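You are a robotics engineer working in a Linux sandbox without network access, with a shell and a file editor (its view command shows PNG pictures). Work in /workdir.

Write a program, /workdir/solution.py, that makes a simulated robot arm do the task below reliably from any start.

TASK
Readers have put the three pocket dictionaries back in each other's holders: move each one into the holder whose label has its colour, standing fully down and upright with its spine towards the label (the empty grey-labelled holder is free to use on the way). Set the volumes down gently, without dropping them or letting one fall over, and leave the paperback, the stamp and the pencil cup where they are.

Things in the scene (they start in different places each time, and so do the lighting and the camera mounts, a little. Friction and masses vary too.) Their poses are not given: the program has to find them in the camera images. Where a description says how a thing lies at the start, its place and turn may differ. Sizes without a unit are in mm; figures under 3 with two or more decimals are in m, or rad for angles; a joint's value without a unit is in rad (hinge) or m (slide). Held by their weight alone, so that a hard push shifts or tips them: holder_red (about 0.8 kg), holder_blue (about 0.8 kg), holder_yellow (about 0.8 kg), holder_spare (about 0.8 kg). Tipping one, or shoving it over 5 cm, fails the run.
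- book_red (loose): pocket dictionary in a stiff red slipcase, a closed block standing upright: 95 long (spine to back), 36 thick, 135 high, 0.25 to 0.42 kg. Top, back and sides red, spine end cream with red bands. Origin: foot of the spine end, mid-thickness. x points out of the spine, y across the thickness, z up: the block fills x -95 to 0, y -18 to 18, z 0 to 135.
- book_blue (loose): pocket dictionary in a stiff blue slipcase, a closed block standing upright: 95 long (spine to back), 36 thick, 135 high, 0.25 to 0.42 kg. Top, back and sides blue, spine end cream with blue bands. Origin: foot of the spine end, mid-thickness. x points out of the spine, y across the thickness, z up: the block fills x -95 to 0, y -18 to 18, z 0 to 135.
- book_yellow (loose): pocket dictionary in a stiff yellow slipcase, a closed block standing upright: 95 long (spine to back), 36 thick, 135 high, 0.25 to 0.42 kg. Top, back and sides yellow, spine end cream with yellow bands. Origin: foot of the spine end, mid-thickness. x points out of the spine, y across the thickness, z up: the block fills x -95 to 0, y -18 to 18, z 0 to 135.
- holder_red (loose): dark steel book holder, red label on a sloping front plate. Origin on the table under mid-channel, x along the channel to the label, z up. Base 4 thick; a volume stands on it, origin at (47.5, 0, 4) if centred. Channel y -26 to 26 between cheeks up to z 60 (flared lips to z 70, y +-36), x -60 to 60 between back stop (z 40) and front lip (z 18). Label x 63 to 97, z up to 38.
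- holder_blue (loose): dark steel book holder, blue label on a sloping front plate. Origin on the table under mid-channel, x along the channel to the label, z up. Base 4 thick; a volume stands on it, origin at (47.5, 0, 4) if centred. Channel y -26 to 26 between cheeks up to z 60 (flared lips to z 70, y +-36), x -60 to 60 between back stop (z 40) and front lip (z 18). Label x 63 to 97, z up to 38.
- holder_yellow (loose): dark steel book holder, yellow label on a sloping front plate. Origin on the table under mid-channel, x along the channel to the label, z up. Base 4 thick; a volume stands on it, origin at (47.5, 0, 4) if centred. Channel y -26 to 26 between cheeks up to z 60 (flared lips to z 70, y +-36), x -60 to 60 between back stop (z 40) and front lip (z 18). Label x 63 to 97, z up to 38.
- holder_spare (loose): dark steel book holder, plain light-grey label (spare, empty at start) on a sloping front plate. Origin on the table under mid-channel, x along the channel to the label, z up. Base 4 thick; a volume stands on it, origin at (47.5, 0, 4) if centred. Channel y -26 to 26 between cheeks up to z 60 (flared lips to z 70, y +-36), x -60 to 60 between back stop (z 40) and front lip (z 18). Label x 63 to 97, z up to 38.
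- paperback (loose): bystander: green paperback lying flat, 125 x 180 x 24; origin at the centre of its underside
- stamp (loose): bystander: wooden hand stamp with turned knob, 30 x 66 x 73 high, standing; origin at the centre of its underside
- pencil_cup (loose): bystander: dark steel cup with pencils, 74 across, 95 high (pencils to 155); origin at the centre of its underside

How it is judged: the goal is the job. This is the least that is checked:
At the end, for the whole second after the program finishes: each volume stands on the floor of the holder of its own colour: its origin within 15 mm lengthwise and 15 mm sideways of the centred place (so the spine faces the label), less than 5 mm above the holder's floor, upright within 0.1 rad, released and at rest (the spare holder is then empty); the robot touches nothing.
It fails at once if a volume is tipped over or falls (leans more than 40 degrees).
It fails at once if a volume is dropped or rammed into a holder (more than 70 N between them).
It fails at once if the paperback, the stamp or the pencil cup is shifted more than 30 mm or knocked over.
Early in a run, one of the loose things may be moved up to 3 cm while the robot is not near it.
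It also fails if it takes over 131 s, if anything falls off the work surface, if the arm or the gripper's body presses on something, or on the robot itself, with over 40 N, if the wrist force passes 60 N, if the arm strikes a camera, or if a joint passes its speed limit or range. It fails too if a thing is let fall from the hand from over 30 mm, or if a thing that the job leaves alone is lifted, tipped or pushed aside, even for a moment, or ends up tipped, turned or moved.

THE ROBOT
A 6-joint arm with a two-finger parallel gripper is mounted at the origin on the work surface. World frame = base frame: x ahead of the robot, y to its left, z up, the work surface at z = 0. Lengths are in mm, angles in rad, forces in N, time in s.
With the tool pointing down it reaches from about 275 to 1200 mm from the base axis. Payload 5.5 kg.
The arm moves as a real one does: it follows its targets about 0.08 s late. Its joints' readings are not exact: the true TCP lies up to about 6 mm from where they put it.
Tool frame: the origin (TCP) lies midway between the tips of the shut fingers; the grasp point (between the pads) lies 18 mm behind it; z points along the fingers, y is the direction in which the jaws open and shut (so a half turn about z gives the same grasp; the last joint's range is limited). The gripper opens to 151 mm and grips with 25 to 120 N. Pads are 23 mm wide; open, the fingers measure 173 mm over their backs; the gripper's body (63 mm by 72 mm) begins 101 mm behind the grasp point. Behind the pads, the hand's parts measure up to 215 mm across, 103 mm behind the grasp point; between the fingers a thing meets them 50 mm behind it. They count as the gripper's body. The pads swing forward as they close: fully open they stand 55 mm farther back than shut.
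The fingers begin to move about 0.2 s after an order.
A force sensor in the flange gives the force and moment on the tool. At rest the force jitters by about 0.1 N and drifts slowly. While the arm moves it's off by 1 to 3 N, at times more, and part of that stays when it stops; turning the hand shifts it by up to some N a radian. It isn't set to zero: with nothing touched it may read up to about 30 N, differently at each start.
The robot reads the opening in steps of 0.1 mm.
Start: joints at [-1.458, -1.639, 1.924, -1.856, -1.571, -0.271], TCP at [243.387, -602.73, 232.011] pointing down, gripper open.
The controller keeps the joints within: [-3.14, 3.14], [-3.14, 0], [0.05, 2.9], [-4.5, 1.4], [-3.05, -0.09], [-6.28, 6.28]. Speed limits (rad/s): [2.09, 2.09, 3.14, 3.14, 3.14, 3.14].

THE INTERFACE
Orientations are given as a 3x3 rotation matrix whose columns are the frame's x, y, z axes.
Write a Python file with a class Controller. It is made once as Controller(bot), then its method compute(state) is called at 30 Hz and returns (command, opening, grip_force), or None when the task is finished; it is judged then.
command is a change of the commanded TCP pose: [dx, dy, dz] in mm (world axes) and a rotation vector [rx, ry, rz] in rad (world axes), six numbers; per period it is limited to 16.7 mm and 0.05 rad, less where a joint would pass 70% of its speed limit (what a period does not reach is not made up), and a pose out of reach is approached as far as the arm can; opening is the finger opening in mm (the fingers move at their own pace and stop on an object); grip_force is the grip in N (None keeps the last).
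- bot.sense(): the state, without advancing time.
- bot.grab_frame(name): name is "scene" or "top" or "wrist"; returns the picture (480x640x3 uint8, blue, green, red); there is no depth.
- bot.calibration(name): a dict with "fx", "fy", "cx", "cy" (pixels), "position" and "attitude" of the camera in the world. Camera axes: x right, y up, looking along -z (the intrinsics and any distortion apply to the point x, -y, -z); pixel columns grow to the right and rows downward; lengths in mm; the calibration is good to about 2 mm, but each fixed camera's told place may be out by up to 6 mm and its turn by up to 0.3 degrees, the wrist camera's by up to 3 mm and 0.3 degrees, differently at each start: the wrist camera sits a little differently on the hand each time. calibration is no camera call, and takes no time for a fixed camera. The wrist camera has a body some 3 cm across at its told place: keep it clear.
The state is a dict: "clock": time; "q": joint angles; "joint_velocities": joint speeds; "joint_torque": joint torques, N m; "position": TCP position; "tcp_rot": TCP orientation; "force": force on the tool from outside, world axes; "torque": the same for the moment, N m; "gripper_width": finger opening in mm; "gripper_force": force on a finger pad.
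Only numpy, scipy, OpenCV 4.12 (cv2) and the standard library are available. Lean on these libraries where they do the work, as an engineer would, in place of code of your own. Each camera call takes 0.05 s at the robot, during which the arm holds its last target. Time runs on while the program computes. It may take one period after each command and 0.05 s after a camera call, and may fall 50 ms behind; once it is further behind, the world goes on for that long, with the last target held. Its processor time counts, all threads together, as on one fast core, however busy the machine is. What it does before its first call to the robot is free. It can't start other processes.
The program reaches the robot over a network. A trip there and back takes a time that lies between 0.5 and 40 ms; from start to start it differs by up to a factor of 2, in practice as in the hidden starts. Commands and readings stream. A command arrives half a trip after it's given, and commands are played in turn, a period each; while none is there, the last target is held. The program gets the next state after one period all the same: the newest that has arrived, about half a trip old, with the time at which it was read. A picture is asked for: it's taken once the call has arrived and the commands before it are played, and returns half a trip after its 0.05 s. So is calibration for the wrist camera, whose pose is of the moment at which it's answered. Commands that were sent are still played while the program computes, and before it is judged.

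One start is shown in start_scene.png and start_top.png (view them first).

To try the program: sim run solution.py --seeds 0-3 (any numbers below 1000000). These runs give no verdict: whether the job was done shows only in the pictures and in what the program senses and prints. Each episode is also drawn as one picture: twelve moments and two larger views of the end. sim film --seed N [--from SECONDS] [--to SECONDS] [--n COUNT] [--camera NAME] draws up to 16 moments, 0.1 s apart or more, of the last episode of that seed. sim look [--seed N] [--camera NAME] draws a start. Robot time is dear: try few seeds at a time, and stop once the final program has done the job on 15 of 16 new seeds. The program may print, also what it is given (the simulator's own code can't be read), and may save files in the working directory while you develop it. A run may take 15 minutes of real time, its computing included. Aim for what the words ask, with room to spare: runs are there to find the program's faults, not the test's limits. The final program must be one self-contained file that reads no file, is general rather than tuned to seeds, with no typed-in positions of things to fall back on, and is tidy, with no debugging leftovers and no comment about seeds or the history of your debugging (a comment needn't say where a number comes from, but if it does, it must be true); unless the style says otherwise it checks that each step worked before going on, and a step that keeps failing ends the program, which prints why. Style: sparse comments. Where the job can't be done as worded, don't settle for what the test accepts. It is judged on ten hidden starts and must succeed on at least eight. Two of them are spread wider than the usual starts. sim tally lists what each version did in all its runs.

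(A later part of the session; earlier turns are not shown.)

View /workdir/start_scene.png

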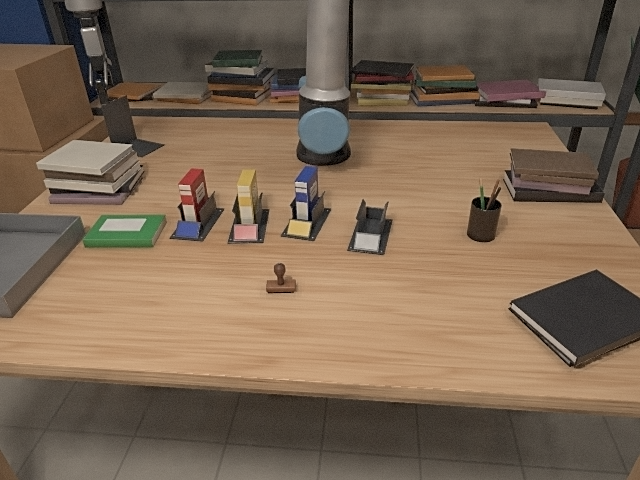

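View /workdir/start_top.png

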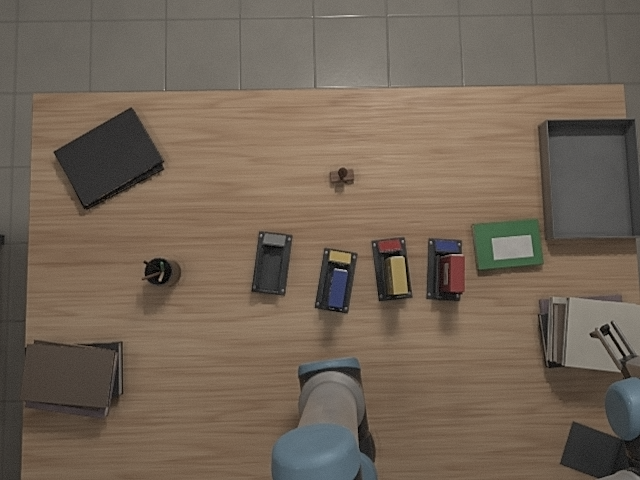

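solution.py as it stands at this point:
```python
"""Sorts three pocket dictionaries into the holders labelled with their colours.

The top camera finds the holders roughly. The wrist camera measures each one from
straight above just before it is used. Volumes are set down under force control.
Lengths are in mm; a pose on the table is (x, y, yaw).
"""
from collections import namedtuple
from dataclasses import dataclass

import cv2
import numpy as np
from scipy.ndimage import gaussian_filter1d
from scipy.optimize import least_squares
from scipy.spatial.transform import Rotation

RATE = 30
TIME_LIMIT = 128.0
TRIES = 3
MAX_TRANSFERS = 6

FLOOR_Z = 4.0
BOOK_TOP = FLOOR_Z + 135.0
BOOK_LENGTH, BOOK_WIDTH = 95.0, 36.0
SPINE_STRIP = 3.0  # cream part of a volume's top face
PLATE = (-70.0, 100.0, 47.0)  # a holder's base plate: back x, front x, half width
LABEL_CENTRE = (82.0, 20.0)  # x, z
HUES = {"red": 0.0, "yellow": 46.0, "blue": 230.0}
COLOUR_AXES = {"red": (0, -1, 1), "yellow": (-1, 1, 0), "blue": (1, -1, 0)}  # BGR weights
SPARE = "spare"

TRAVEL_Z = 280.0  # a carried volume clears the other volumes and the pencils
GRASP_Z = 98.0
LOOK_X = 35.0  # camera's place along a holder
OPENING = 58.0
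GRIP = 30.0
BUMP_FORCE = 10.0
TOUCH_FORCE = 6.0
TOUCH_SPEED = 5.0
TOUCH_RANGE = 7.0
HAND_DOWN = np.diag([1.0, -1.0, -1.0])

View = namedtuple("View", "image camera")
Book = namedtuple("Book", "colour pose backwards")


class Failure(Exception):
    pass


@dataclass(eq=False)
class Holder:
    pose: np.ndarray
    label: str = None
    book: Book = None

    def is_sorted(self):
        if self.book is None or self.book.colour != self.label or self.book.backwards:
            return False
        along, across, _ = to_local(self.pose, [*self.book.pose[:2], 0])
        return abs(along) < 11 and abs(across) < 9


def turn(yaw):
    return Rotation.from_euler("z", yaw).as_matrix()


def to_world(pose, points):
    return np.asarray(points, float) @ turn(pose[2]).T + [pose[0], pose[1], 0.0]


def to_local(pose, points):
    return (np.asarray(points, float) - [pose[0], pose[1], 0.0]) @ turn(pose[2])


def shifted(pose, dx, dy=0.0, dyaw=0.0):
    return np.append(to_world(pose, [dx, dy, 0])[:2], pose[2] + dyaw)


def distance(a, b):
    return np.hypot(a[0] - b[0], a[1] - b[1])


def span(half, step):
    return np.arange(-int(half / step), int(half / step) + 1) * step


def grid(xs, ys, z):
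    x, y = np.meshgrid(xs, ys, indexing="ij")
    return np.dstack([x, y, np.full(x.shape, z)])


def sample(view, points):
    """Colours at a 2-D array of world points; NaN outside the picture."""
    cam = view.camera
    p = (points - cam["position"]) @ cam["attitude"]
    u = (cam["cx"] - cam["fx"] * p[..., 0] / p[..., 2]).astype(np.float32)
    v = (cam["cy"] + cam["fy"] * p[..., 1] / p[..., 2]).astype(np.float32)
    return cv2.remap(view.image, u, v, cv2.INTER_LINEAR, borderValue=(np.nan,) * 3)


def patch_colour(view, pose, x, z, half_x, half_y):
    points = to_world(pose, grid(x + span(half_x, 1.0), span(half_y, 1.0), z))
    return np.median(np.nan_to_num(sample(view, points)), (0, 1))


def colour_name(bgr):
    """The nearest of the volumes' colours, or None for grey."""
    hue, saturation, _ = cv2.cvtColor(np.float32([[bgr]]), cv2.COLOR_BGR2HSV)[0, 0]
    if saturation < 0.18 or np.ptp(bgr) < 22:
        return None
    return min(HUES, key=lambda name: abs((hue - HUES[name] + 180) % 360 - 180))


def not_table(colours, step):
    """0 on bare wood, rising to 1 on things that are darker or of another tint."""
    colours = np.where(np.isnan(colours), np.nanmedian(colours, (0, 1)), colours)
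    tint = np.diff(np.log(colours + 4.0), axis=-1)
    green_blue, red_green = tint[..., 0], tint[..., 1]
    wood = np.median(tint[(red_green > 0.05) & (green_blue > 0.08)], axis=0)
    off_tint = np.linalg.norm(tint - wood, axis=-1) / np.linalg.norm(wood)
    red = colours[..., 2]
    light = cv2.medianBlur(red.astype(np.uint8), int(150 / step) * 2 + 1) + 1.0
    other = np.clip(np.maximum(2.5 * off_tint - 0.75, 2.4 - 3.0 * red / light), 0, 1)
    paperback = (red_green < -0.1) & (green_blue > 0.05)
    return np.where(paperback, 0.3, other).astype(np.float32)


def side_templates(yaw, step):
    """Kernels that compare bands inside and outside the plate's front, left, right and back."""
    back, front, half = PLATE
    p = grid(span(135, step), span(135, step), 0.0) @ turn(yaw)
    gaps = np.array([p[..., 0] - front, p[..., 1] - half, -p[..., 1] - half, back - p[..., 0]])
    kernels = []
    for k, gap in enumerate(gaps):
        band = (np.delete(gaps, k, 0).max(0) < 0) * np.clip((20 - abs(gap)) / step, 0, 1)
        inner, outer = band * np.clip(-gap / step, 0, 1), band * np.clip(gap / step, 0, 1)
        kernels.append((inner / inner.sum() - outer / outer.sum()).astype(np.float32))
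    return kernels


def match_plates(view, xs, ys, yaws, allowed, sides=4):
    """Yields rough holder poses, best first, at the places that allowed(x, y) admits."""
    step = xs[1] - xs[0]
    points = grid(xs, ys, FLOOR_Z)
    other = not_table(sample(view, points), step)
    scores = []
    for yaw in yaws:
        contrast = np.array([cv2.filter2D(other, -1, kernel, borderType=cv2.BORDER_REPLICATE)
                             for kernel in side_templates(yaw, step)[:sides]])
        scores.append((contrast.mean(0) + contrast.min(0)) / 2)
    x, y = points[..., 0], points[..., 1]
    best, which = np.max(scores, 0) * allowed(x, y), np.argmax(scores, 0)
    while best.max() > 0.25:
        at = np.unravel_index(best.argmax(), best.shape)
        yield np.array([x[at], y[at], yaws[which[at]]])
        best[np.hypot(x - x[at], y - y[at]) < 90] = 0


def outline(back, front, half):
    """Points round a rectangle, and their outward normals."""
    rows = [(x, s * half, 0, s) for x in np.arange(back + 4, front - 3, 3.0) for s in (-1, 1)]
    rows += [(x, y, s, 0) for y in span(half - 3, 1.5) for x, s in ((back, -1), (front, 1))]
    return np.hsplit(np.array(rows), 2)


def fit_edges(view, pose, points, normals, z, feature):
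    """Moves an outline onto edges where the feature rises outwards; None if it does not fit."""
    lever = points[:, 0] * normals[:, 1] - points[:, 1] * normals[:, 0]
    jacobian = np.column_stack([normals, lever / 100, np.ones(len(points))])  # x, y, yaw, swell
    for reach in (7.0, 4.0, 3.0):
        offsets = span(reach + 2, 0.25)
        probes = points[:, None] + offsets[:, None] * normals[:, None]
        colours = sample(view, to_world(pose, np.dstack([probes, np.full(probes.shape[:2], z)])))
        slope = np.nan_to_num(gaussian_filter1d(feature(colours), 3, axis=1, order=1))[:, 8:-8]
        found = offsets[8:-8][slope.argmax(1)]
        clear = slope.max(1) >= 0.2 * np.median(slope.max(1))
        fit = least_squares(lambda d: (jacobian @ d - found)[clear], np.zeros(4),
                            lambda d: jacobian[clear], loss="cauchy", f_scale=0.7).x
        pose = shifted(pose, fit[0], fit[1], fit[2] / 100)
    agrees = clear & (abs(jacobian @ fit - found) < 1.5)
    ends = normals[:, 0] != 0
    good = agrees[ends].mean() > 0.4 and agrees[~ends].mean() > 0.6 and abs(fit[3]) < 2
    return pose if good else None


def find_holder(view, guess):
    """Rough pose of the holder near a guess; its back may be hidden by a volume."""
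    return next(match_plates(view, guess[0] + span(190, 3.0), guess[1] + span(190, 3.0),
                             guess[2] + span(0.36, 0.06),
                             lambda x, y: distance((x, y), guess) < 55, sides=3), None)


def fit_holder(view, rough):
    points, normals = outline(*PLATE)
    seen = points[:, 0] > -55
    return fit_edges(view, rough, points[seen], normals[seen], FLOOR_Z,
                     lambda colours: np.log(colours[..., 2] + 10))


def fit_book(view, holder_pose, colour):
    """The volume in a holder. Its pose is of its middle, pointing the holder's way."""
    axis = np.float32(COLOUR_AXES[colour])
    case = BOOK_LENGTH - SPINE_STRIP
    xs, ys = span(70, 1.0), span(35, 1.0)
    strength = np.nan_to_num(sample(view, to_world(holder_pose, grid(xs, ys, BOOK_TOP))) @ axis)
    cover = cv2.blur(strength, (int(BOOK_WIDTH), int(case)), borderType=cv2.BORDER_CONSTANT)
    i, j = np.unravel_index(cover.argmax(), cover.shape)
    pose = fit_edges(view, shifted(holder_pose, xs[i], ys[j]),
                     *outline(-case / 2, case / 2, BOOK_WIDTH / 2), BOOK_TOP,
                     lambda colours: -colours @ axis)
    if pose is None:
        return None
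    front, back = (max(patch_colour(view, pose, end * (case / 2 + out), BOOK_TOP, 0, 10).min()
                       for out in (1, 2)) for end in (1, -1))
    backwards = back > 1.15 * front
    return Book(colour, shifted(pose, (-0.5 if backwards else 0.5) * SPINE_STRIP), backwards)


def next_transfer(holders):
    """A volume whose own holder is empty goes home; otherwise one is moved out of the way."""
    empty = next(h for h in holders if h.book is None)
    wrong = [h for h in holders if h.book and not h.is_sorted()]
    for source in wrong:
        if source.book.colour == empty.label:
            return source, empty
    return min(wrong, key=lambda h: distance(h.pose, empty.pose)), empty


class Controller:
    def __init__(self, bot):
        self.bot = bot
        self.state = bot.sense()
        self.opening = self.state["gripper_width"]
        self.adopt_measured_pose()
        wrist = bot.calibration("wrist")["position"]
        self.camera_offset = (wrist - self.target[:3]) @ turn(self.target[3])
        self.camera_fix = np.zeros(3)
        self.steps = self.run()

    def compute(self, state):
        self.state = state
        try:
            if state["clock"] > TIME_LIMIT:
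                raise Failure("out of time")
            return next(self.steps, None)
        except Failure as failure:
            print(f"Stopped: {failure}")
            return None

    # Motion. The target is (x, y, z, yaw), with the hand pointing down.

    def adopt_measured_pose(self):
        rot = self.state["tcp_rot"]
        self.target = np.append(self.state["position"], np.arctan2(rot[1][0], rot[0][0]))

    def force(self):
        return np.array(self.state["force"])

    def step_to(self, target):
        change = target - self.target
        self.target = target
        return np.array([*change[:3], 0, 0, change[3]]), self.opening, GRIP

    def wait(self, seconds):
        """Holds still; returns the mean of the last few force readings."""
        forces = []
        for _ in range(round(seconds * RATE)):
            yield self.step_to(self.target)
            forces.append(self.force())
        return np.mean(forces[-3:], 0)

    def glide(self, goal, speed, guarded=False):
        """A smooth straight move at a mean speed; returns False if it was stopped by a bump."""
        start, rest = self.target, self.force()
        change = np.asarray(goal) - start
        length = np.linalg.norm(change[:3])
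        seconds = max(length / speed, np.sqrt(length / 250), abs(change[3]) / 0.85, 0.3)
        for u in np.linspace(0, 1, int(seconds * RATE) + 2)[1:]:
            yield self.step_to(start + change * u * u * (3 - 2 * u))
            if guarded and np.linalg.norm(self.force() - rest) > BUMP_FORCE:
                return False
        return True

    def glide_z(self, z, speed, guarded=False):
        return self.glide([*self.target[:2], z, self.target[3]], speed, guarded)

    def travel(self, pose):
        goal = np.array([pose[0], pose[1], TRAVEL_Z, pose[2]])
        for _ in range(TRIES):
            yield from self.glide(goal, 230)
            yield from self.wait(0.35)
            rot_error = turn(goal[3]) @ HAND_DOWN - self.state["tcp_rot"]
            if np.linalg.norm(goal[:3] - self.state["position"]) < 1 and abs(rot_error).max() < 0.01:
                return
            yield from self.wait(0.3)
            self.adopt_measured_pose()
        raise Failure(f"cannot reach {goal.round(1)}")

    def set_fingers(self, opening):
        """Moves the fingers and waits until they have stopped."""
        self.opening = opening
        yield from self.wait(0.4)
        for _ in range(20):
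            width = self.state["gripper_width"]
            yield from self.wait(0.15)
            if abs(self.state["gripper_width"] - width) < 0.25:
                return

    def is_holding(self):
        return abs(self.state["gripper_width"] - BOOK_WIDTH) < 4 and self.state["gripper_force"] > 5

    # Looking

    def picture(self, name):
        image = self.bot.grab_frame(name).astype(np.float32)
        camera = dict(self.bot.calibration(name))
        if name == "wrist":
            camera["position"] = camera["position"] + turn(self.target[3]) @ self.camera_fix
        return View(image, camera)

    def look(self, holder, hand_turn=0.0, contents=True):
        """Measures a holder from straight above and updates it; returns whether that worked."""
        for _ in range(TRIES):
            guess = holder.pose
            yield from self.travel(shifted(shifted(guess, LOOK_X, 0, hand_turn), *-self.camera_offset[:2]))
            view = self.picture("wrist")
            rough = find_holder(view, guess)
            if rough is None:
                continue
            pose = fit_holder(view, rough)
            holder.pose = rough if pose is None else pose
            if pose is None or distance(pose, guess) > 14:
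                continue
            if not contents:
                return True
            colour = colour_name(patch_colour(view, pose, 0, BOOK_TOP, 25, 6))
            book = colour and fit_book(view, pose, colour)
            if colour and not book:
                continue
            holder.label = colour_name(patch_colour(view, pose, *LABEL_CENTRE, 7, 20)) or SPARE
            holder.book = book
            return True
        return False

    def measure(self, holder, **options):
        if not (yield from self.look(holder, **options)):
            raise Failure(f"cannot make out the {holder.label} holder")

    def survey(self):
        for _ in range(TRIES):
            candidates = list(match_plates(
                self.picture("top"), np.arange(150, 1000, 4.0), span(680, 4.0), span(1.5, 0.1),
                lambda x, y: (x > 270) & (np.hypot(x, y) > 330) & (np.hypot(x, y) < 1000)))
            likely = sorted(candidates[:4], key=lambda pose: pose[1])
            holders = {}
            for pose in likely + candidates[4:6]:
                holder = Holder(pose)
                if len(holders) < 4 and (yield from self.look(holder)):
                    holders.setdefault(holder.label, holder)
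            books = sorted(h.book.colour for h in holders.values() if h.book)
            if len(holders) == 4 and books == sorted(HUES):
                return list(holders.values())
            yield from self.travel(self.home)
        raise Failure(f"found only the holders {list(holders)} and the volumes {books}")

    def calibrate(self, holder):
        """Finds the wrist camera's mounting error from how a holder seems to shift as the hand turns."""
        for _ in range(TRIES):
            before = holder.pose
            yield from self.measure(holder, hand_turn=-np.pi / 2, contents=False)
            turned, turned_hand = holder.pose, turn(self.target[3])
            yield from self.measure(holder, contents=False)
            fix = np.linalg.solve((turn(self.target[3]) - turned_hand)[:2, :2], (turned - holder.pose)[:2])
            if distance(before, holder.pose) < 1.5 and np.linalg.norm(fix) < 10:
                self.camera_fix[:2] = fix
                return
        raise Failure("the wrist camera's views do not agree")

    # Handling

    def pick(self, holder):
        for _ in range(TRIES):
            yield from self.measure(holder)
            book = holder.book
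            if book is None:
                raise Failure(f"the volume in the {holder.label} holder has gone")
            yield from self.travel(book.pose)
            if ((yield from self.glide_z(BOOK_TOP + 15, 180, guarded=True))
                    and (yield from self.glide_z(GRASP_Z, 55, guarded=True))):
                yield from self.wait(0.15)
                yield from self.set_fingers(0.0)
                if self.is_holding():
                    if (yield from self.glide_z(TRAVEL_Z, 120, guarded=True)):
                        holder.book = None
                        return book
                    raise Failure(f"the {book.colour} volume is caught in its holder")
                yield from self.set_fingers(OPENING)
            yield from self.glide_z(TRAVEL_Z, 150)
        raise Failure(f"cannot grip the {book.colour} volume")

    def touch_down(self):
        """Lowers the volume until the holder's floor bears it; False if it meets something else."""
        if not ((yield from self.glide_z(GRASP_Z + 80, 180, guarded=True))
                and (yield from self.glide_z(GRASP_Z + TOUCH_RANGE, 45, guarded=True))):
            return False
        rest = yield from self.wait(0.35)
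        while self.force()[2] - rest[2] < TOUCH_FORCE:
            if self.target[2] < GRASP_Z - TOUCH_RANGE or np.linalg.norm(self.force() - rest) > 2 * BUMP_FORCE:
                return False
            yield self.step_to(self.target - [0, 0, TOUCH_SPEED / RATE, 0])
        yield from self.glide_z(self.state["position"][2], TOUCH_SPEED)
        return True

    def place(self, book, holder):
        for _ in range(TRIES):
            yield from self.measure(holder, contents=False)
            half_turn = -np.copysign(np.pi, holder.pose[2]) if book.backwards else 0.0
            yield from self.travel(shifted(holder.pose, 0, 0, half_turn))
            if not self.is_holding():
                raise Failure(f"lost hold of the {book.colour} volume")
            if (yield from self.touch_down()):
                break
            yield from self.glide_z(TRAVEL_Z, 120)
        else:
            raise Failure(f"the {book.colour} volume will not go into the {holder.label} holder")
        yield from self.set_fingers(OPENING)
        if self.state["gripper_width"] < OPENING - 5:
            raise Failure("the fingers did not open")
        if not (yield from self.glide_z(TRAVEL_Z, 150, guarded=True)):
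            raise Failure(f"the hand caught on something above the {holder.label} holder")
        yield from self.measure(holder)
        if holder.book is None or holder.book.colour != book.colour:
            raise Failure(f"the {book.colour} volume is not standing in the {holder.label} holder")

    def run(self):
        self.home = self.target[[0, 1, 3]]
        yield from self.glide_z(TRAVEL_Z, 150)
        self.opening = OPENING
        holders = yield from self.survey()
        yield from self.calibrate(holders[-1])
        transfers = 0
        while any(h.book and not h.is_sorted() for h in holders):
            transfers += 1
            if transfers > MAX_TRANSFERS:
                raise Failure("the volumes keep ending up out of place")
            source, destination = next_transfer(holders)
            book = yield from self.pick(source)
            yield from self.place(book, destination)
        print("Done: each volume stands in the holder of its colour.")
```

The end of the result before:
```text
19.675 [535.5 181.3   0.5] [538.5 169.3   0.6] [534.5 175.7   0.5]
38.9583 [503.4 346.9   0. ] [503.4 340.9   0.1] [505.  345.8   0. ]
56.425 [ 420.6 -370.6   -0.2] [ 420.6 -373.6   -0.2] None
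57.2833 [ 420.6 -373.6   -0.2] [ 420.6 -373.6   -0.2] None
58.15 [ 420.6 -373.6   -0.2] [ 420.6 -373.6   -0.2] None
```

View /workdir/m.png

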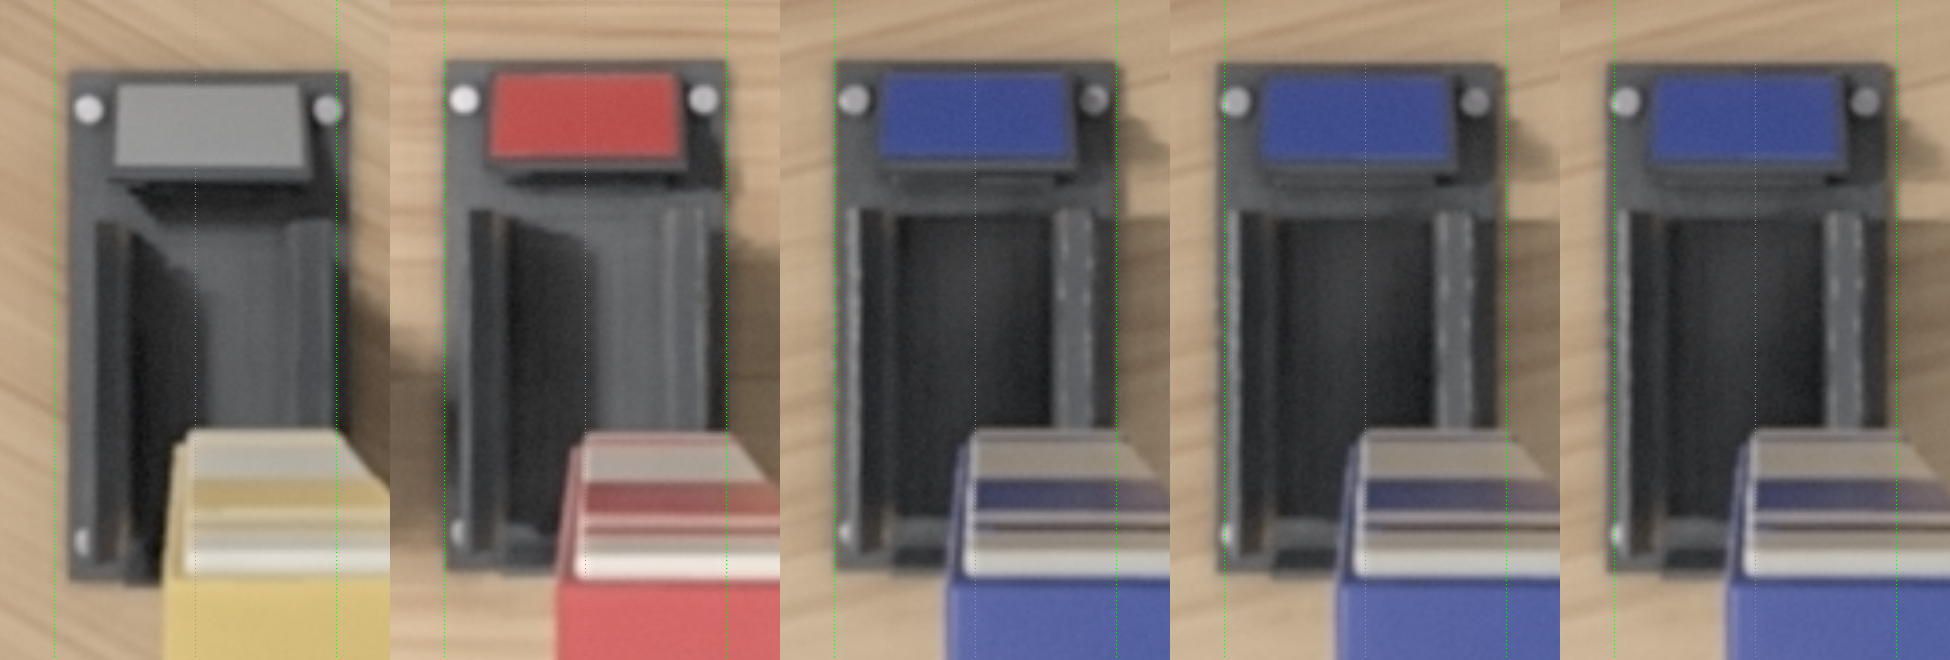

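```bash
cd /workdir; python3 - <<'E'
s=open('solution.py').read()
def rep(a,b):
    global s
    assert s.count(a)==1,a
    s=s.replace(a,b)
rep('''LABEL_CENTRE =''','''IN_SIGHT_X = -20.0  # a carried volume hides the plate behind this
LABEL_CENTRE =''')
rep('''def side_templates(yaw, step):
    """Kernels that compare bands inside and outside the plate's front, left, right and back."""
    back, front, half = PLATE
''','''def side_templates(yaw, step, whole):
    """Kernels that compare bands just inside and outside each side of the plate, or of its front part."""
    back, front, half = PLATE if whole else (IN_SIGHT_X, *PLATE[1:])
''')
rep("enumerate(gaps):","enumerate(gaps if whole else gaps[:3]):")
rep("allowed, sides=4):","allowed, whole=True):")
rep("side_templates(yaw, step)[:sides]","side_templates(yaw, step, whole)")
rep("sides=3), None)","whole=False), None)")
rep('''    """Rough pose of the holder near a guess; its back may be hidden by a volume."""\n''','')
rep('''    seen = points[:, 0] > -55
    return fit_edges(view, rough, points[seen], normals[seen], FLOOR_Z,
                     lambda colours: np.log(colours[..., 2] + 10))
''','''    seen = points[:, 0] > IN_SIGHT_X
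    warm_and_light = np.float32([-3, 0, 4])
    return fit_edges(view, rough, points[seen], normals[seen], FLOOR_Z,
                     lambda colours: np.log(colours + 15) @ warm_and_light)
''')
open('solution.py','w').write(s)
E
cat > t5.py <<'E'
from solution import *
import pickle,glob,sys
np.set_printoptions(precision=2,suppress=True,linewidth=200)
V=[(d[1],d[2],d[4]) for f in sorted(glob.glob('data/q_*')) for d in pickle.load(open(f,'rb'))[1:]]
V+=[(p[1],p[2],p[4]) for f in sorted(glob.glob('data/r_*')) for p in pickle.load(open(f,'rb'))[1] if p[0]=='wrist']
rng=np.random.default_rng(0)
for im,c,g in V:
    v=View(im.astype('f4'),c); r=find_holder(v,g); p=fit_holder(v,r)
    if p is None: print('FAIL',g,r);continue
    Q=[fit_holder(v,shifted(p,*rng.uniform(-1,1,3)*[5,5,.07])) for _ in range(10)]
    print(p,'rough err',(r-p)*[1,1,100],'fails',sum(q is None for q in Q),'spread',np.max([abs(q-p) for q in Q if q is not None],0)*[1,1,100])
E
python3 t5.py
```

```text
[ 573.03 -283.01    0.06] rough err [-0.03  0.01 -0.25] fails 0 spread [0.03 0.01 0.03]
[ 610.64 -147.13    0.22] rough err [-4.64  1.13 -1.92] fails 0 spread [0.02 0.04 0.04]
[574.05 -14.12   0.2 ] rough err [-1.05  0.12  0.24] fails 0 spread [0.02 0.02 0.04]
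[620.69 172.5    0.27] rough err [-0.69  1.5  -2.61] fails 0 spread [0.02 0.02 0.05]
[619.58 172.91   0.27] rough err [-2.58  1.09 -2.58] fails 0 spread [0.02 0.01 0.03]
[619.21 171.63   0.27] rough err [-2.21  2.37 -2.58] fails 0 spread [0.02 0.03 0.05]
[ 424.65 -366.87   -0.24] rough err [ 0.35 -1.13 -1.5 ] fails 0 spread [0.03 0.02 0.07]
[632.06 -40.25  -0.05] rough err [-0.06 -1.75 -0.7 ] fails 0 spread [0.02 0.02 0.05]
[535.81 181.62   0.5 ] rough err [ 1.19 -3.62  5.78] fails 0 spread [0.02 0.01 0.03]
[506.99 351.66   0.01] rough err [-1.99 -3.66  3.41] fails 0 spread [0.03 0.02 0.03]
[500.02 350.48   0.  ] rough err [-1.02 -2.48  3.58] fails 0 spread [0.03 0.02 0.03]
[501.35 343.18   0.01] rough err [-2.35 -4.18  3.49] fails 0 spread [0.02 0.03 0.05]
[ 435.88 -220.07   -0.23] rough err [ 1.12  1.07 -0.8 ] fails 0 spread [0.02 0.04 0.07]
[625.66  38.5    0.09] rough err [-2.66  3.5  -4.86] fails 0 spread [1.33 1.48 0.3 ]
[409.84 168.45  -0.02] rough err [ 0.16  4.55 -3.92] fails 0 spread [0.06 0.03 0.06]
[648.98 172.17   0.06] rough err [ 0.02 -1.17  3.98] fails 0 spread [0.02 0.02 0.03]
[647.23 170.26   0.06] rough err [-1.23  0.74 -1.86] fails 0 spread [0.01 0.01 0.04]
[649.29 167.77   0.06] rough err [-3.29 -2.77  4.12] fails 0 spread [0.02 0.05 0.08]
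[ 424.6  -366.87   -0.25] rough err [-1.6  -1.13 -1.49] fails 0 spread [0.01 0.03 0.08]
[632.05 -40.36  -0.05] rough err [-1.05 -1.64 -0.87] fails 0 spread [0.01 0.02 0.05]
[535.6  181.47   0.5 ] rough err [ 3.4  -3.47  5.8 ] fails 0 spread [0.03 0.02 0.04]
[507.67 351.42   0.  ] rough err [-0.67 -5.42  5.5 ] fails 0 spread [0.04 0.03 0.07]
[508.71 343.44   0.  ] rough err [-1.38 -1.16  0.07] fails 0 spread [0.02 0.01 0.02]
[507.58 351.32   0.01] rough err [-2.43 -4.91  6.04] fails 0 spread [0.02 0.02 0.06]
[503.8  347.06   0.  ] rough err [-2.35 -4.8   6.12] fails 0 spread [0.02 0.04 0.06]
[534.58 175.77   0.5 ] rough err [ 0.96 -9.49 12.14] fails 0 spread [0.02 0.03 0.05]
[534.46 175.85   0.5 ] rough err [ 3.09 -3.11  5.96] fails 0 spread [0.03 0.04 0.07]
[ 420.09 -370.44   -0.25] rough err [-1.   -2.63 -0.  ] fails 0 spread [0.02 0.04 0.05]
[503.9  347.1    0.01] rough err [-0.49 -6.16  5.93] fails 0 spread [0.05 0.02 0.04]
[503.9  347.05   0.01] rough err [-1.9  -4.28  6.12] fails 0 spread [0.03 0.02 0.04]
[628.44 -44.56  -0.05] rough err [ 0.11 -1.82  0.02] fails 0 spread [0.03 0.02 0.04]
[ 419.99 -370.5    -0.24] rough err [ 0.58 -3.15 -0.02] fails 0 spread [0.03 0.01 0.04]
[ 420.01 -370.37   -0.25] rough err [ 0.56 -3.28  0.03] fails 0 spread [0.05 0.03 0.08]
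[ 419.98 -370.37   -0.25] rough err [ 0.59 -3.28  0.11] fails 0 spread [0.59 1.11 0.08]
```

```bash
cd /workdir; python3 - <<'E'
s=open('solution.py').read()
def rep(a,b):
    global s
    assert s.count(a)==1,a
    s=s.replace(a,b)
rep("np.clip((20 - abs(gap)) / step, 0, 1)","np.clip((width - abs(gap)) / step, 0, 1)")
rep("    kernels = []\n","    width = 20 if whole else 8\n    kernels = []\n")
rep("guess[0] + span(190, 3.0), guess[1] + span(190, 3.0)","guess[0] + span(175, 2.5), guess[1] + span(175, 2.5)")
rep("span(0.36, 0.06)","span(0.36, 0.05)")
rep("def not_table(colours, step):","def not_table(colours, step, darkness):")
rep("2.4 - 3.0 * red / light","darkness * (0.8 - red / light)")
rep("FLOOR_Z)\n    other = not_table(sample(view, points), step)","FLOOR_Z)\n    other = not_table(sample(view, points), step, darkness=3.0 if whole else 1.0)")
open('solution.py','w').write(s)
E
python3 t5.py
```

```text
[ 572.98 -283.      0.06] rough err [ 1.02  0.5  -1.24] fails 0 spread [0.08 0.01 0.03]
[ 610.65 -147.14    0.22] rough err [-3.15 -0.36 -1.96] fails 0 spread [0.03 0.03 0.08]
[574.07 -14.12   0.2 ] rough err [-0.07 -1.38  0.25] fails 0 spread [0.04 0.02 0.03]
[620.72 172.5    0.27] rough err [-0.22  0.   -1.57] fails 0 spread [0.04 0.01 0.03]
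[619.59 172.93   0.27] rough err [-1.59 -0.43 -1.56] fails 0 spread [0.02 0.02 0.03]
[619.2  171.64   0.27] rough err [-1.2   0.86 -1.57] fails 0 spread [0.02 0.02 0.03]
[ 424.65 -366.89   -0.24] rough err [-1.15  1.39 -0.54] fails 0 spread [0.02 0.02 0.06]
[632.06 -40.26  -0.05] rough err [-2.06 -0.74  0.28] fails 0 spread [0.03 0.03 0.03]
[535.81 181.62   0.5 ] rough err [-0.31 -0.12 -0.22] fails 0 spread [0.02 0.02 0.02]
[507.03 351.66   0.01] rough err [-1.03  1.34 -0.58] fails 0 spread [0.02 0.01 0.03]
[500.05 350.48   0.  ] rough err [-1.55  0.02 -0.4 ] fails 0 spread [0.02 0.02 0.05]
[501.35 343.15   0.01] rough err [-2.85 -0.15 -0.55] fails 0 spread [0.02 0.04 0.1 ]
[ 435.85 -220.05   -0.23] rough err [-0.35  1.55 -1.79] fails 0 spread [0.05 0.02 0.06]
[625.68  38.52   0.09] rough err [-3.18 -2.52  1.1 ] fails 0 spread [1.34 1.47 0.25]
[409.86 168.44  -0.02] rough err [-0.86 -1.94  2.04] fails 0 spread [0.02 0.03 0.04]
[648.97 172.2    0.06] rough err [-1.47  0.8  -0.99] fails 0 spread [0.02 0.04 0.05]
[647.24 170.27   0.06] rough err [-2.24  0.23 -0.84] fails 0 spread [0.02 0.02 0.04]
[649.26 167.79   0.06] rough err [-1.76  0.21 -0.85] fails 0 spread [0.04 0.03 0.07]
[ 424.6  -366.86   -0.25] rough err [-0.6   1.36 -0.48] fails 0 spread [0.02 0.03 0.06]
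[632.04 -40.34  -0.05] rough err [-2.54 -0.66  0.17] fails 0 spread [0.02 0.02 0.05]
[535.62 181.46   0.5 ] rough err [-0.62  0.04 -0.24] fails 0 spread [0.04 0.02 0.04]
[507.65 351.44   0.  ] rough err [-2.15  0.56 -0.47] fails 0 spread [0.03 0.03 0.05]
[508.71 343.45   0.  ] rough err [-1.38  0.33  0.09] fails 0 spread [0.01 0.02 0.03]
[507.58 351.32   0.01] rough err [-1.93 -0.41  0.  ] fails 0 spread [0.03 0.02 0.06]
[503.81 347.08   0.  ] rough err [-1.36  1.68  0.13] fails 0 spread [0.03 0.03 0.06]
[534.58 175.77   0.5 ] rough err [-1.54  0.52  0.14] fails 0 spread [0.03 0.04 0.06]
[534.46 175.84   0.5 ] rough err [-2.41 -0.1  -0.06] fails 0 spread [0.04 0.02 0.07]
[ 420.1  -370.44   -0.25] rough err [-0.01  0.87 -0.03] fails 0 spread [0.02 0.01 0.05]
[503.9  347.06   0.01] rough err [-3.   -0.12 -0.12] fails 0 spread [0.05 0.05 0.1 ]
[503.87 347.05   0.01] rough err [-1.37  1.22  0.13] fails 0 spread [0.03 0.02 0.04]
[628.44 -44.58  -0.05] rough err [-4.4  -0.8  -0.02] fails 0 spread [0.04 0.03 0.04]
[ 419.99 -370.51   -0.24] rough err [ 0.58 -0.14 -0.05] fails 0 spread [0.02 0.02 0.05]
[ 419.96 -370.33   -0.25] rough err [ 0.61 -0.81  0.1 ] fails 0 spread [0.06 0.07 0.12]
[ 419.98 -370.36   -0.25] rough err [ 0.6  -0.79  0.14] fails 0 spread [0.61 1.12 0.08]
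```

```bash
cd /workdir; cat solution.py devtail.py > dev.py && sim run dev.py --seeds 24; sim run dev.py --seeds 30;  sim run dev.py --seeds 41
```

```text
seed 24: ran (83.55 s, 2.3 s of it while the program computed)
  peaks (forces smoothed over 0.04 s; joint_speed as a share of its limit): {'wrist_N': 10.02, 'joint_speed': 0.47}
  printed:
    2.7 look True 1 blue [ 424.6  -366.86   -0.25] moved 10.7 ('red', array([-4.93,  0.49]), 0.02, False)
    4.9 look True 1 yellow [632.04 -40.34  -0.05] moved 10.9 ('blue', array([-7.44,  3.32]), -0.03, False)
    6.4 look True 1 spare [535.62 181.46   0.5 ] moved 6.2 
    7.8 look True 1 red [507.65 351.44   0.  ] moved 9.7 ('yellow', array([-3.3 ,  3.41]), -0.011, False)
    10.2 look True 1 red [508.74 343.42   0.  ] moved 8.1 
    12.6 look True 1 red [507.39 351.41   0.  ] moved 8.1 
    fix [-3.35 -4.66  0.  ]
    13.5 look True 1 red [504.12 346.73   0.  ] moved 5.7 ('yellow', array([-3.23,  3.47]), -0.013, False)
    19.7 look True 1 spare [535.17 175.62   0.5 ] moved 5.9 
       touch True -0.0 35.112 31.31521761417389
    27.9 look True 1 spare [534.88 175.72   0.5 ] moved 0.3 ('yellow', array([0.37, 0.87]), 0.005, False)
    30.8 look True 1 blue [ 420.24 -370.87   -0.25] moved 5.9 ('red', array([-5.  ,  0.33]), 0.024, False)
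    39.1 look True 1 red [504.12 346.71   0.01] moved 0.0 
       touch True 0.6 35.112 31.038184762001038
    47.1 look True 1 red [504.07 346.68   0.01] moved 0.1 ('red', array([-0.31, -1.26]), -0.004, False)
    49.4 look True 1 yellow [628.57 -45.01  -0.05] moved 5.8 ('blue', array([-7.47,  3.16]), -0.026, False)
    56.5 look True 1 blue [ 419.99 -370.93   -0.25] moved 0.3 
       touch True -0.2 35.112 31.095675230026245
    64.7 look True 1 blue [ 420.21 -370.86   -0.25] moved 0.2 ('blue', array([0.26, 0.64]), -0.003, False)
    67.6 look True 1 spare [534.85 175.71   0.5 ] moved 0.0 ('yellow', array([0.34, 0.88]), 0.006, False)
    74.0 look True 1 yellow [628.51 -45.18  -0.05] moved 0.2 
       touch True 0.7 35.112 31.364648938179016
    82.0 look True 1 yellow [628.43 -45.11  -0.05] moved 0.1 ('yellow', array([-0.25, -0.42]), -0.0, False)
    Done: each volume stands in the holder of its colour.
    data/r_17992161373.pkl
seed 24 drawn, picture: /workdir/pics/film_6_24.png
1 run
seed 30: ran (79.98 s, 2.26 s of it while the program computed)
  peaks (forces smoothed over 0.04 s; joint_speed as a share of its limit): {'wrist_N': 8.03, 'joint_speed': 0.44}
  printed:
    3.3 look True 1 blue [ 435.81 -220.06   -0.23] moved 1.8 ('red', array([-1.93,  2.09]), 0.01, False)
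    5.1 look True 1 yellow [625.66  38.54   0.09] moved 4.5 ('blue', array([ 1.51, -3.11]), 0.035, False)
    6.8 look True 1 spare [409.89 168.38  -0.02] moved 5.9 
    8.4 look True 1 red [648.99 172.14   0.06] moved 8.1 ('yellow', array([-5.86, -2.02]), -0.012, False)
    10.8 look True 1 red [651.54 169.37   0.06] moved 3.8 
    13.2 look True 1 red [648.99 172.03   0.06] moved 3.7 
    fix [-0.21 -2.6   0.  ]
    14.1 look True 1 red [648.88 169.68   0.06] moved 2.3 ('yellow', array([-5.85, -2.39]), -0.011, False)
    20.6 look True 1 spare [409.68 165.72  -0.02] moved 2.7 
       touch True -1.1 35.112 30.94859004020691
    28.9 look True 1 spare [409.7  165.76  -0.02] moved 0.0 ('yellow', array([0.16, 0.03]), 0.005, False)
    31.0 look True 1 blue [ 434.8  -222.55   -0.23] moved 2.7 ('red', array([-1.92,  2.1 ]), 0.009, False)
    38.1 look True 1 red [649.07 169.62   0.06] moved 0.2 
       touch True 1.4 35.24400000000001 30.773407816886902
    45.9 look True 1 red [648.96 169.5    0.06] moved 0.2 ('red', array([-0.45, -0.9 ]), 0.002, False)
    47.2 look True 1 yellow [625.59  35.7    0.09] moved 2.8 ('blue', array([ 1.6 , -2.92]), 0.032, False)
    54.0 look True 1 blue [ 434.75 -222.61   -0.23] moved 0.1 
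       touch True -0.7 35.112 31.171937584877014
    62.2 look True 1 blue [ 434.48 -222.49   -0.23] moved 0.3 ('blue', array([0.62, 0.34]), 0.002, False)
    64.4 look True 1 spare [409.65 165.81  -0.02] moved 0.1 ('yellow', array([ 0.18, -0.  ]), 0.005, False)
    70.7 look True 1 yellow [625.85  35.73   0.09] moved 0.3 
       touch True 1.3 35.112 30.986536145210266
    78.5 look True 1 yellow [625.67  35.76   0.09] moved 0.2 ('yellow', array([0.09, 0.09]), 0.003, False)
    Done: each volume stands in the holder of its colour.
    data/r_17992161956.pkl
seed 30 drawn, picture: /workdir/pics/film_7_30.png
1 run
seed 41: ran (80.86 s, 2.49 s of it while the program computed)
  peaks (forces smoothed over 0.04 s; joint_speed as a share of its limit): {'wrist_N': 10.66, 'joint_speed': 0.45}
  printed:
    3.4 look True 1 blue [ 573.03 -283.03    0.06] moved 7.7 ('red', array([ 1.45, -2.94]), 0.009, False)
    4.7 look True 1 yellow [ 610.65 -147.09    0.22] moved 11.2 ('blue', array([-6.16,  2.58]), 0.03, False)
    6.0 look True 1 red [573.94 -14.19   0.2 ] moved 10.1 ('yellow', array([-5.19, -1.15]), -0.03, False)
    8.4 look True 2 spare [620.41 172.44   0.27] moved 15.6 
    10.8 look True 1 spare [619.89 171.     0.27] moved 1.5 
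    13.3 look True 1 spare [620.44 172.46   0.27] moved 1.6 
    fix [-1.09 -0.18  0.  ]
    14.7 look True 1 red [572.81 -14.63   0.2 ] moved 1.2 ('yellow', array([-5.26, -1.23]), -0.031, False)
    20.9 look True 1 spare [619.39 172.03   0.27] moved 1.1 
       touch True 0.7 35.112 31.16711676120758
    28.9 look True 1 spare [619.39 172.     0.27] moved 0.0 ('yellow', array([-0.19,  0.  ]), 0.002, False)
    31.4 look True 1 blue [ 571.75 -283.36    0.06] moved 1.3 ('red', array([ 1.41, -2.95]), 0.007, False)
    37.8 look True 1 red [572.95 -14.61   0.2 ] moved 0.1 
       touch True -0.2 35.112 31.216074228286743
    46.1 look True 1 red [572.8  -14.62   0.2 ] moved 0.2 ('red', array([-0.12,  0.09]), -0.0, False)
    47.4 look True 1 yellow [ 609.36 -147.6     0.22] moved 1.4 ('blue', array([-6.09,  2.7 ]), 0.026, False)
    53.6 look True 1 blue [ 571.81 -283.43    0.06] moved 0.1 
       touch True 0.4 35.112 31.283664107322693
    61.7 look True 1 blue [ 571.77 -283.39    0.06] moved 0.1 ('blue', array([0.14, 0.27]), 0.003, False)
    64.2 look True 1 spare [619.38 172.08   0.27] moved 0.1 ('yellow', array([-0.14, -0.02]), 0.002, False)
    71.1 look True 1 yellow [ 609.59 -147.62    0.22] moved 0.2 
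       touch True 0.1 35.112 31.127734780311584
    79.3 look True 1 yellow [ 609.39 -147.57    0.22] moved 0.2 ('yellow', array([0.45, 0.8 ]), 0.001, False)
    Done: each volume stands in the holder of its colour.
    data/r_17992162570.pkl
seed 41 drawn, picture: /workdir/pics/film_8_41.png
1 run
```

View /workdir/pics/film_6_24.png

```bash
cd /workdir; sim film --seed 24 --from 14.5 --to 18 --n 8 --camera scene;  sim film --seed 24 --from 15.5 --to 17.5 --n 4 --camera wrist
```

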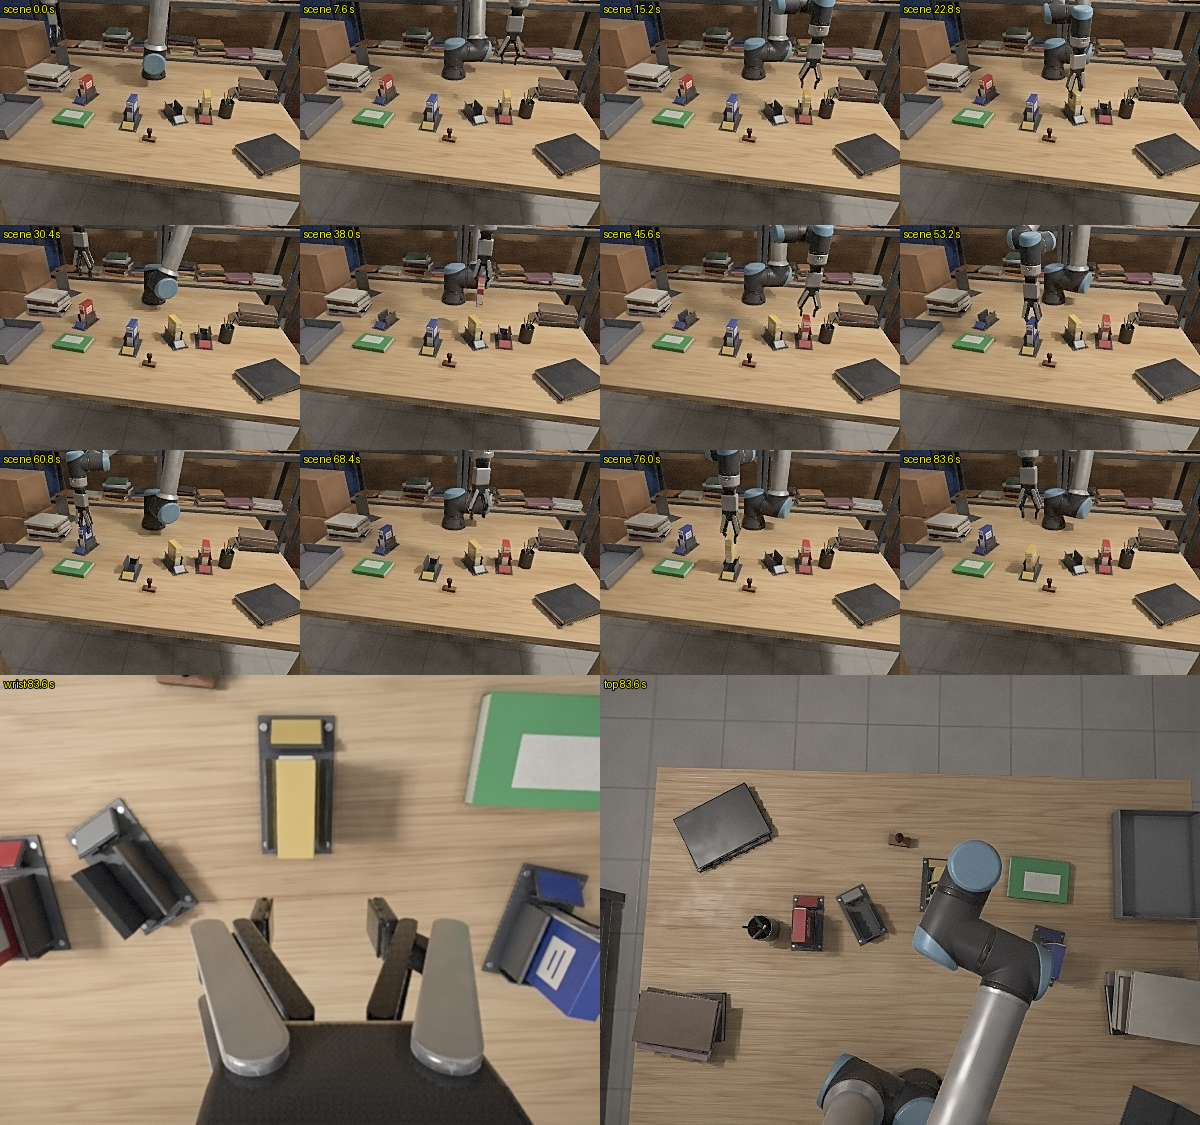

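```text
picture: /workdir/pics/part_0_24.png
picture: /workdir/pics/part_1_24.png
```

View /workdir/pics/part_0_24.png

View /workdir/pics/part_1_24.png

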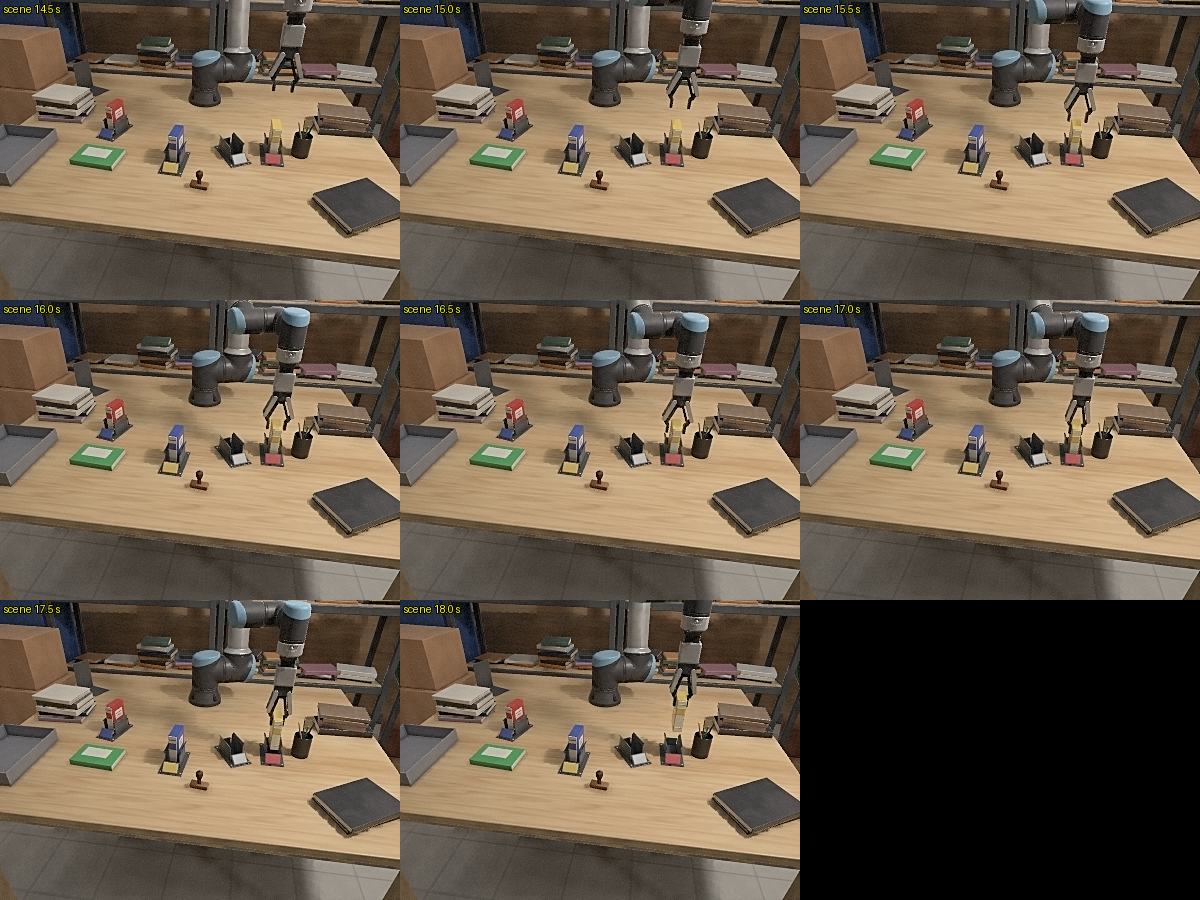

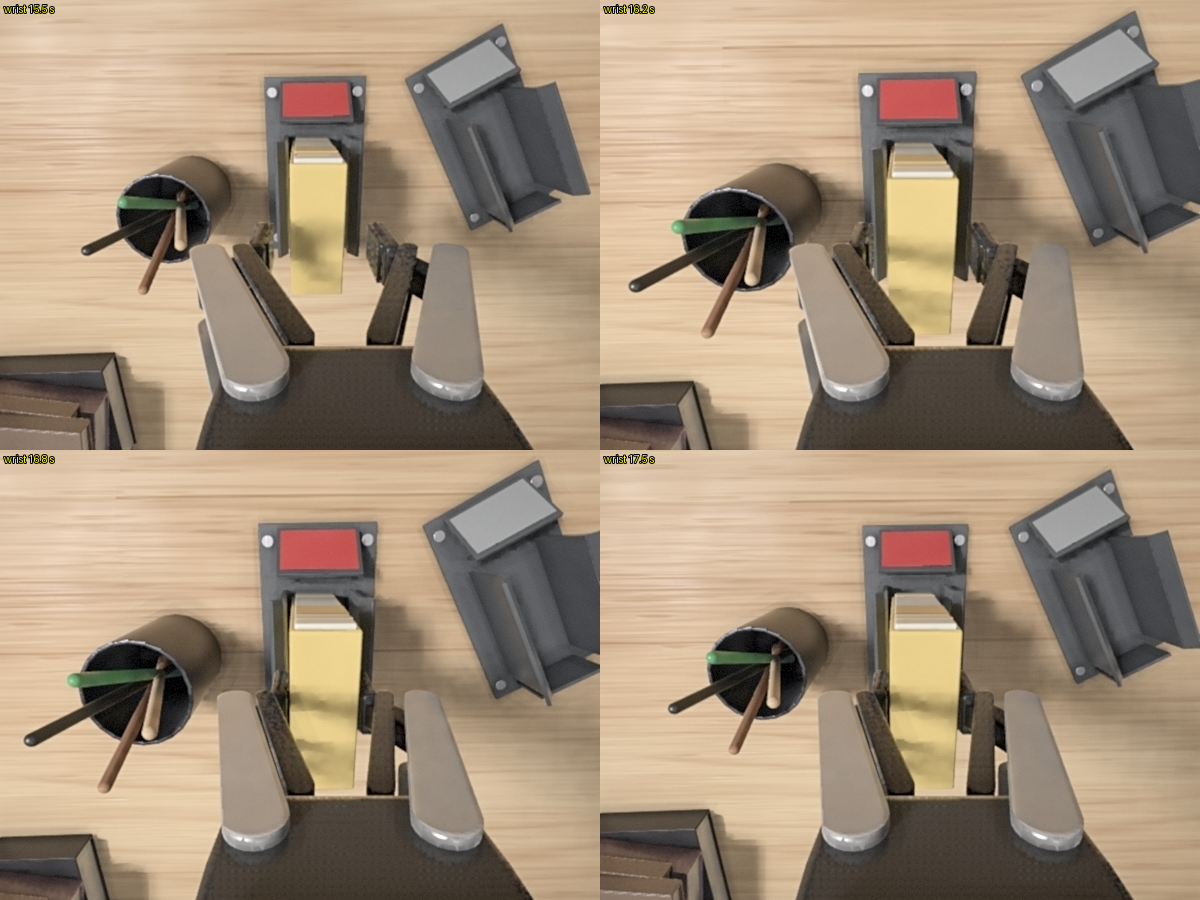

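```bash
cd /workdir; python3 - <<'E'
s=open('solution.py').read()
def rep(a,b):
    global s
    assert s.count(a)==1,a
    s=s.replace(a,b)
rep("OPENING = 58.0","OPENING = 54.0")
rep("        self.home = self.target[[0, 1, 3]]\n","")
rep("        self.adopt_measured_pose()\n        wrist","        self.adopt_measured_pose()\n        self.home = self.target[[0, 1, 3]]\n        wrist")
rep('''            yield from self.place(book, destination)
''','''            yield from self.place(book, destination)
            print(f"{book.colour} volume: {source.label} holder -> {destination.label} holder, "
                  f"{distance(destination.book.pose, destination.pose):.1f} mm off centre")
''')
open('solution.py','w').write(s)
E
cat > inj1.py <<'E'
Dev=Controller
class Controller(Dev):
    k=0;n=0
    def look(s,h,**k):
        s.k+=1
        if s.k in (1,2,3,4,7,8,10,11):
            a={1:0,2:3.14,3:1.57,4:-1.57,7:.8,8:0,10:2.4,11:-1.57}[s.k]; h.pose=shifted(h.pose,36*np.cos(a),36*np.sin(a),.1)
        return (yield from super().look(h,**k))
    def place(s,b,h):
        s.n+=1
        yield from super().place(b._replace(backwards=True) if s.n==1 else b,h)
E
cat > inj2.py <<'E'
Dev=Controller
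class Controller(Dev):
    n=0
    def touch_down(s):
        s.n+=1
        if s.n in(1,3): yield from s.travel(shifted(s.target[[0,1,3]],*{1:(20,0),3:(0,13)}[s.n]))
        return (yield from super().touch_down())
E
cat solution.py devtail.py inj1.py > dev1.py; cat solution.py devtail.py inj2.py > dev2.py; sim run dev1.py --seeds 17; sim run dev2.py --seeds 35
```

```text
seed 17: ran (63.3 s, 2.62 s of it while the program computed)
  peaks (forces smoothed over 0.04 s; joint_speed as a share of its limit): {'wrist_N': 7.3, 'joint_speed': 0.43}
  printed:
    4.1 look True 2 yellow [ 511.05 -301.97    0.06] moved 27.3 ('blue', array([-3.59,  4.47]), -0.006, False)
    6.9 look True 2 spare [462.1   -0.11   0.25] moved 43.0 
    9.3 look True 2 blue [667.56  37.33   0.07] moved 44.5 ('red', array([-7.43, -2.01]), -0.002, False)
    12.2 look True 2 red [489.31 334.    -0.08] moved 33.3 ('yellow', array([-4.49,  0.99]), 0.04, False)
    14.6 look True 1 red [487.32 331.53  -0.08] moved 3.2 
    17.1 look True 1 red [489.35 333.91  -0.08] moved 3.1 
    fix [-2.18 -0.36  0.  ]
    20.1 look True 2 blue [665.47  36.86   0.07] moved 37.7 ('red', array([-7.41, -2.07]), -0.001, False)
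    27.3 look True 2 spare [460.22  -1.03   0.25] moved 38.1 
       touch True -1.0 35.112 30.911811590194702
    42.0 look True 1 spare [460.24  -1.     0.25] moved 0.0 ('red', array([-2.83,  1.47]), -0.004, True)
    red volume: blue holder -> spare holder, 3.2 mm off centre
    44.6 look True 2 yellow [ 508.84 -302.41    0.06] moved 34.6 ('blue', array([-3.51,  4.39]), -0.005, False)
    52.2 look True 2 blue [665.29  36.96   0.06] moved 36.1 
       touch True 0.8 35.112 30.863365530967712
    61.8 look False 3 blue [665.29  36.96   0.06] moved 0.0 
    Stopped: cannot make out the blue holder
    data/r_17992163379.pkl
seed 17 drawn, picture: /workdir/pics/film_9_17.png
1 run
seed 35: ran (90.55 s, 2.48 s of it while the program computed)
  peaks (forces smoothed over 0.04 s; joint_speed as a share of its limit): {'wrist_N': 26.73, 'joint_speed': 0.52}
  printed:
    2.8 look True 1 yellow [ 415.07 -383.64   -0.2 ] moved 8.9 ('blue', array([-4.37,  0.85]), 0.041, False)
    4.2 look True 1 blue [ 497.51 -194.34    0.25] moved 4.8 ('red', array([-1.31, -2.53]), -0.025, False)
    6.1 look True 1 spare [651.64  25.89  -0.56] moved 3.2 
    7.7 look True 1 red [515.42 156.49   0.27] moved 2.6 ('yellow', array([-5.45, -2.6 ]), -0.031, False)
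    10.2 look True 1 red [518.66 157.04   0.27] moved 3.3 
    12.5 look True 1 red [515.48 156.53   0.27] moved 3.2 
    fix [ 1.42 -1.78  0.  ]
    13.4 look True 1 red [517.22 155.2    0.27] moved 2.2 ('yellow', array([-5.39, -2.74]), -0.028, False)
    19.7 look True 1 spare [651.74  23.75  -0.56] moved 2.1 
       touch False 33.2 35.24400000000001 33.73379588127136
    25.3 look True 1 spare [657.9   20.2   -0.56] moved 7.1 
       touch True 2.1 35.112 31.30875527858734
    32.9 look True 1 spare [657.59  20.37  -0.56] moved 0.4 ('yellow', array([ 4.66, -1.4 ]), 0.006, False)
    yellow volume: red holder -> spare holder, 4.9 mm off centre
    34.8 look True 1 blue [ 499.55 -195.48    0.25] moved 2.3 ('red', array([-1.56, -2.65]), -0.024, False)
    41.5 look True 1 red [517.06 155.13   0.27] moved 0.2 
       touch False 55.6 35.24400000000001 35.58326303958893
    46.5 look True 1 red [515.69 159.64   0.27] moved 4.7 
       touch True 0.2 35.112 32.295992374420166
    54.6 look True 1 red [515.79 159.68   0.28] moved 0.1 ('red', array([-0.52, -0.53]), 0.003, False)
    red volume: blue holder -> red holder, 0.7 mm off centre
    57.4 look True 1 yellow [ 416.37 -385.6    -0.2 ] moved 2.3 ('blue', array([-4.52,  0.83]), 0.041, False)
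    63.6 look True 1 blue [ 498.99 -195.84    0.25] moved 0.7 
       touch True 0.0 35.112 31.17053210735321
    71.5 look True 1 blue [ 498.66 -195.96    0.25] moved 0.3 ('blue', array([0.57, 0.29]), -0.001, False)
    blue volume: yellow holder -> blue holder, 0.6 mm off centre
    73.4 look True 1 spare [657.6   20.36  -0.56] moved 0.0 ('yellow', array([ 4.67, -1.47]), 0.005, False)
    81.0 look True 1 yellow [ 416.12 -385.63   -0.2 ] moved 0.2 
       touch True -0.4 35.112 31.024292707443237
    89.0 look True 1 yellow [ 416.2  -385.63   -0.2 ] moved 0.1 ('yellow', array([0.36, 1.61]), 0.004, False)
    yellow volume: spare holder -> yellow holder, 1.6 mm off centre
    Done: each volume stands in the holder of its colour.
    data/r_17992163950.pkl
seed 35 drawn, picture: /workdir/pics/film_10_35.png
1 run
```

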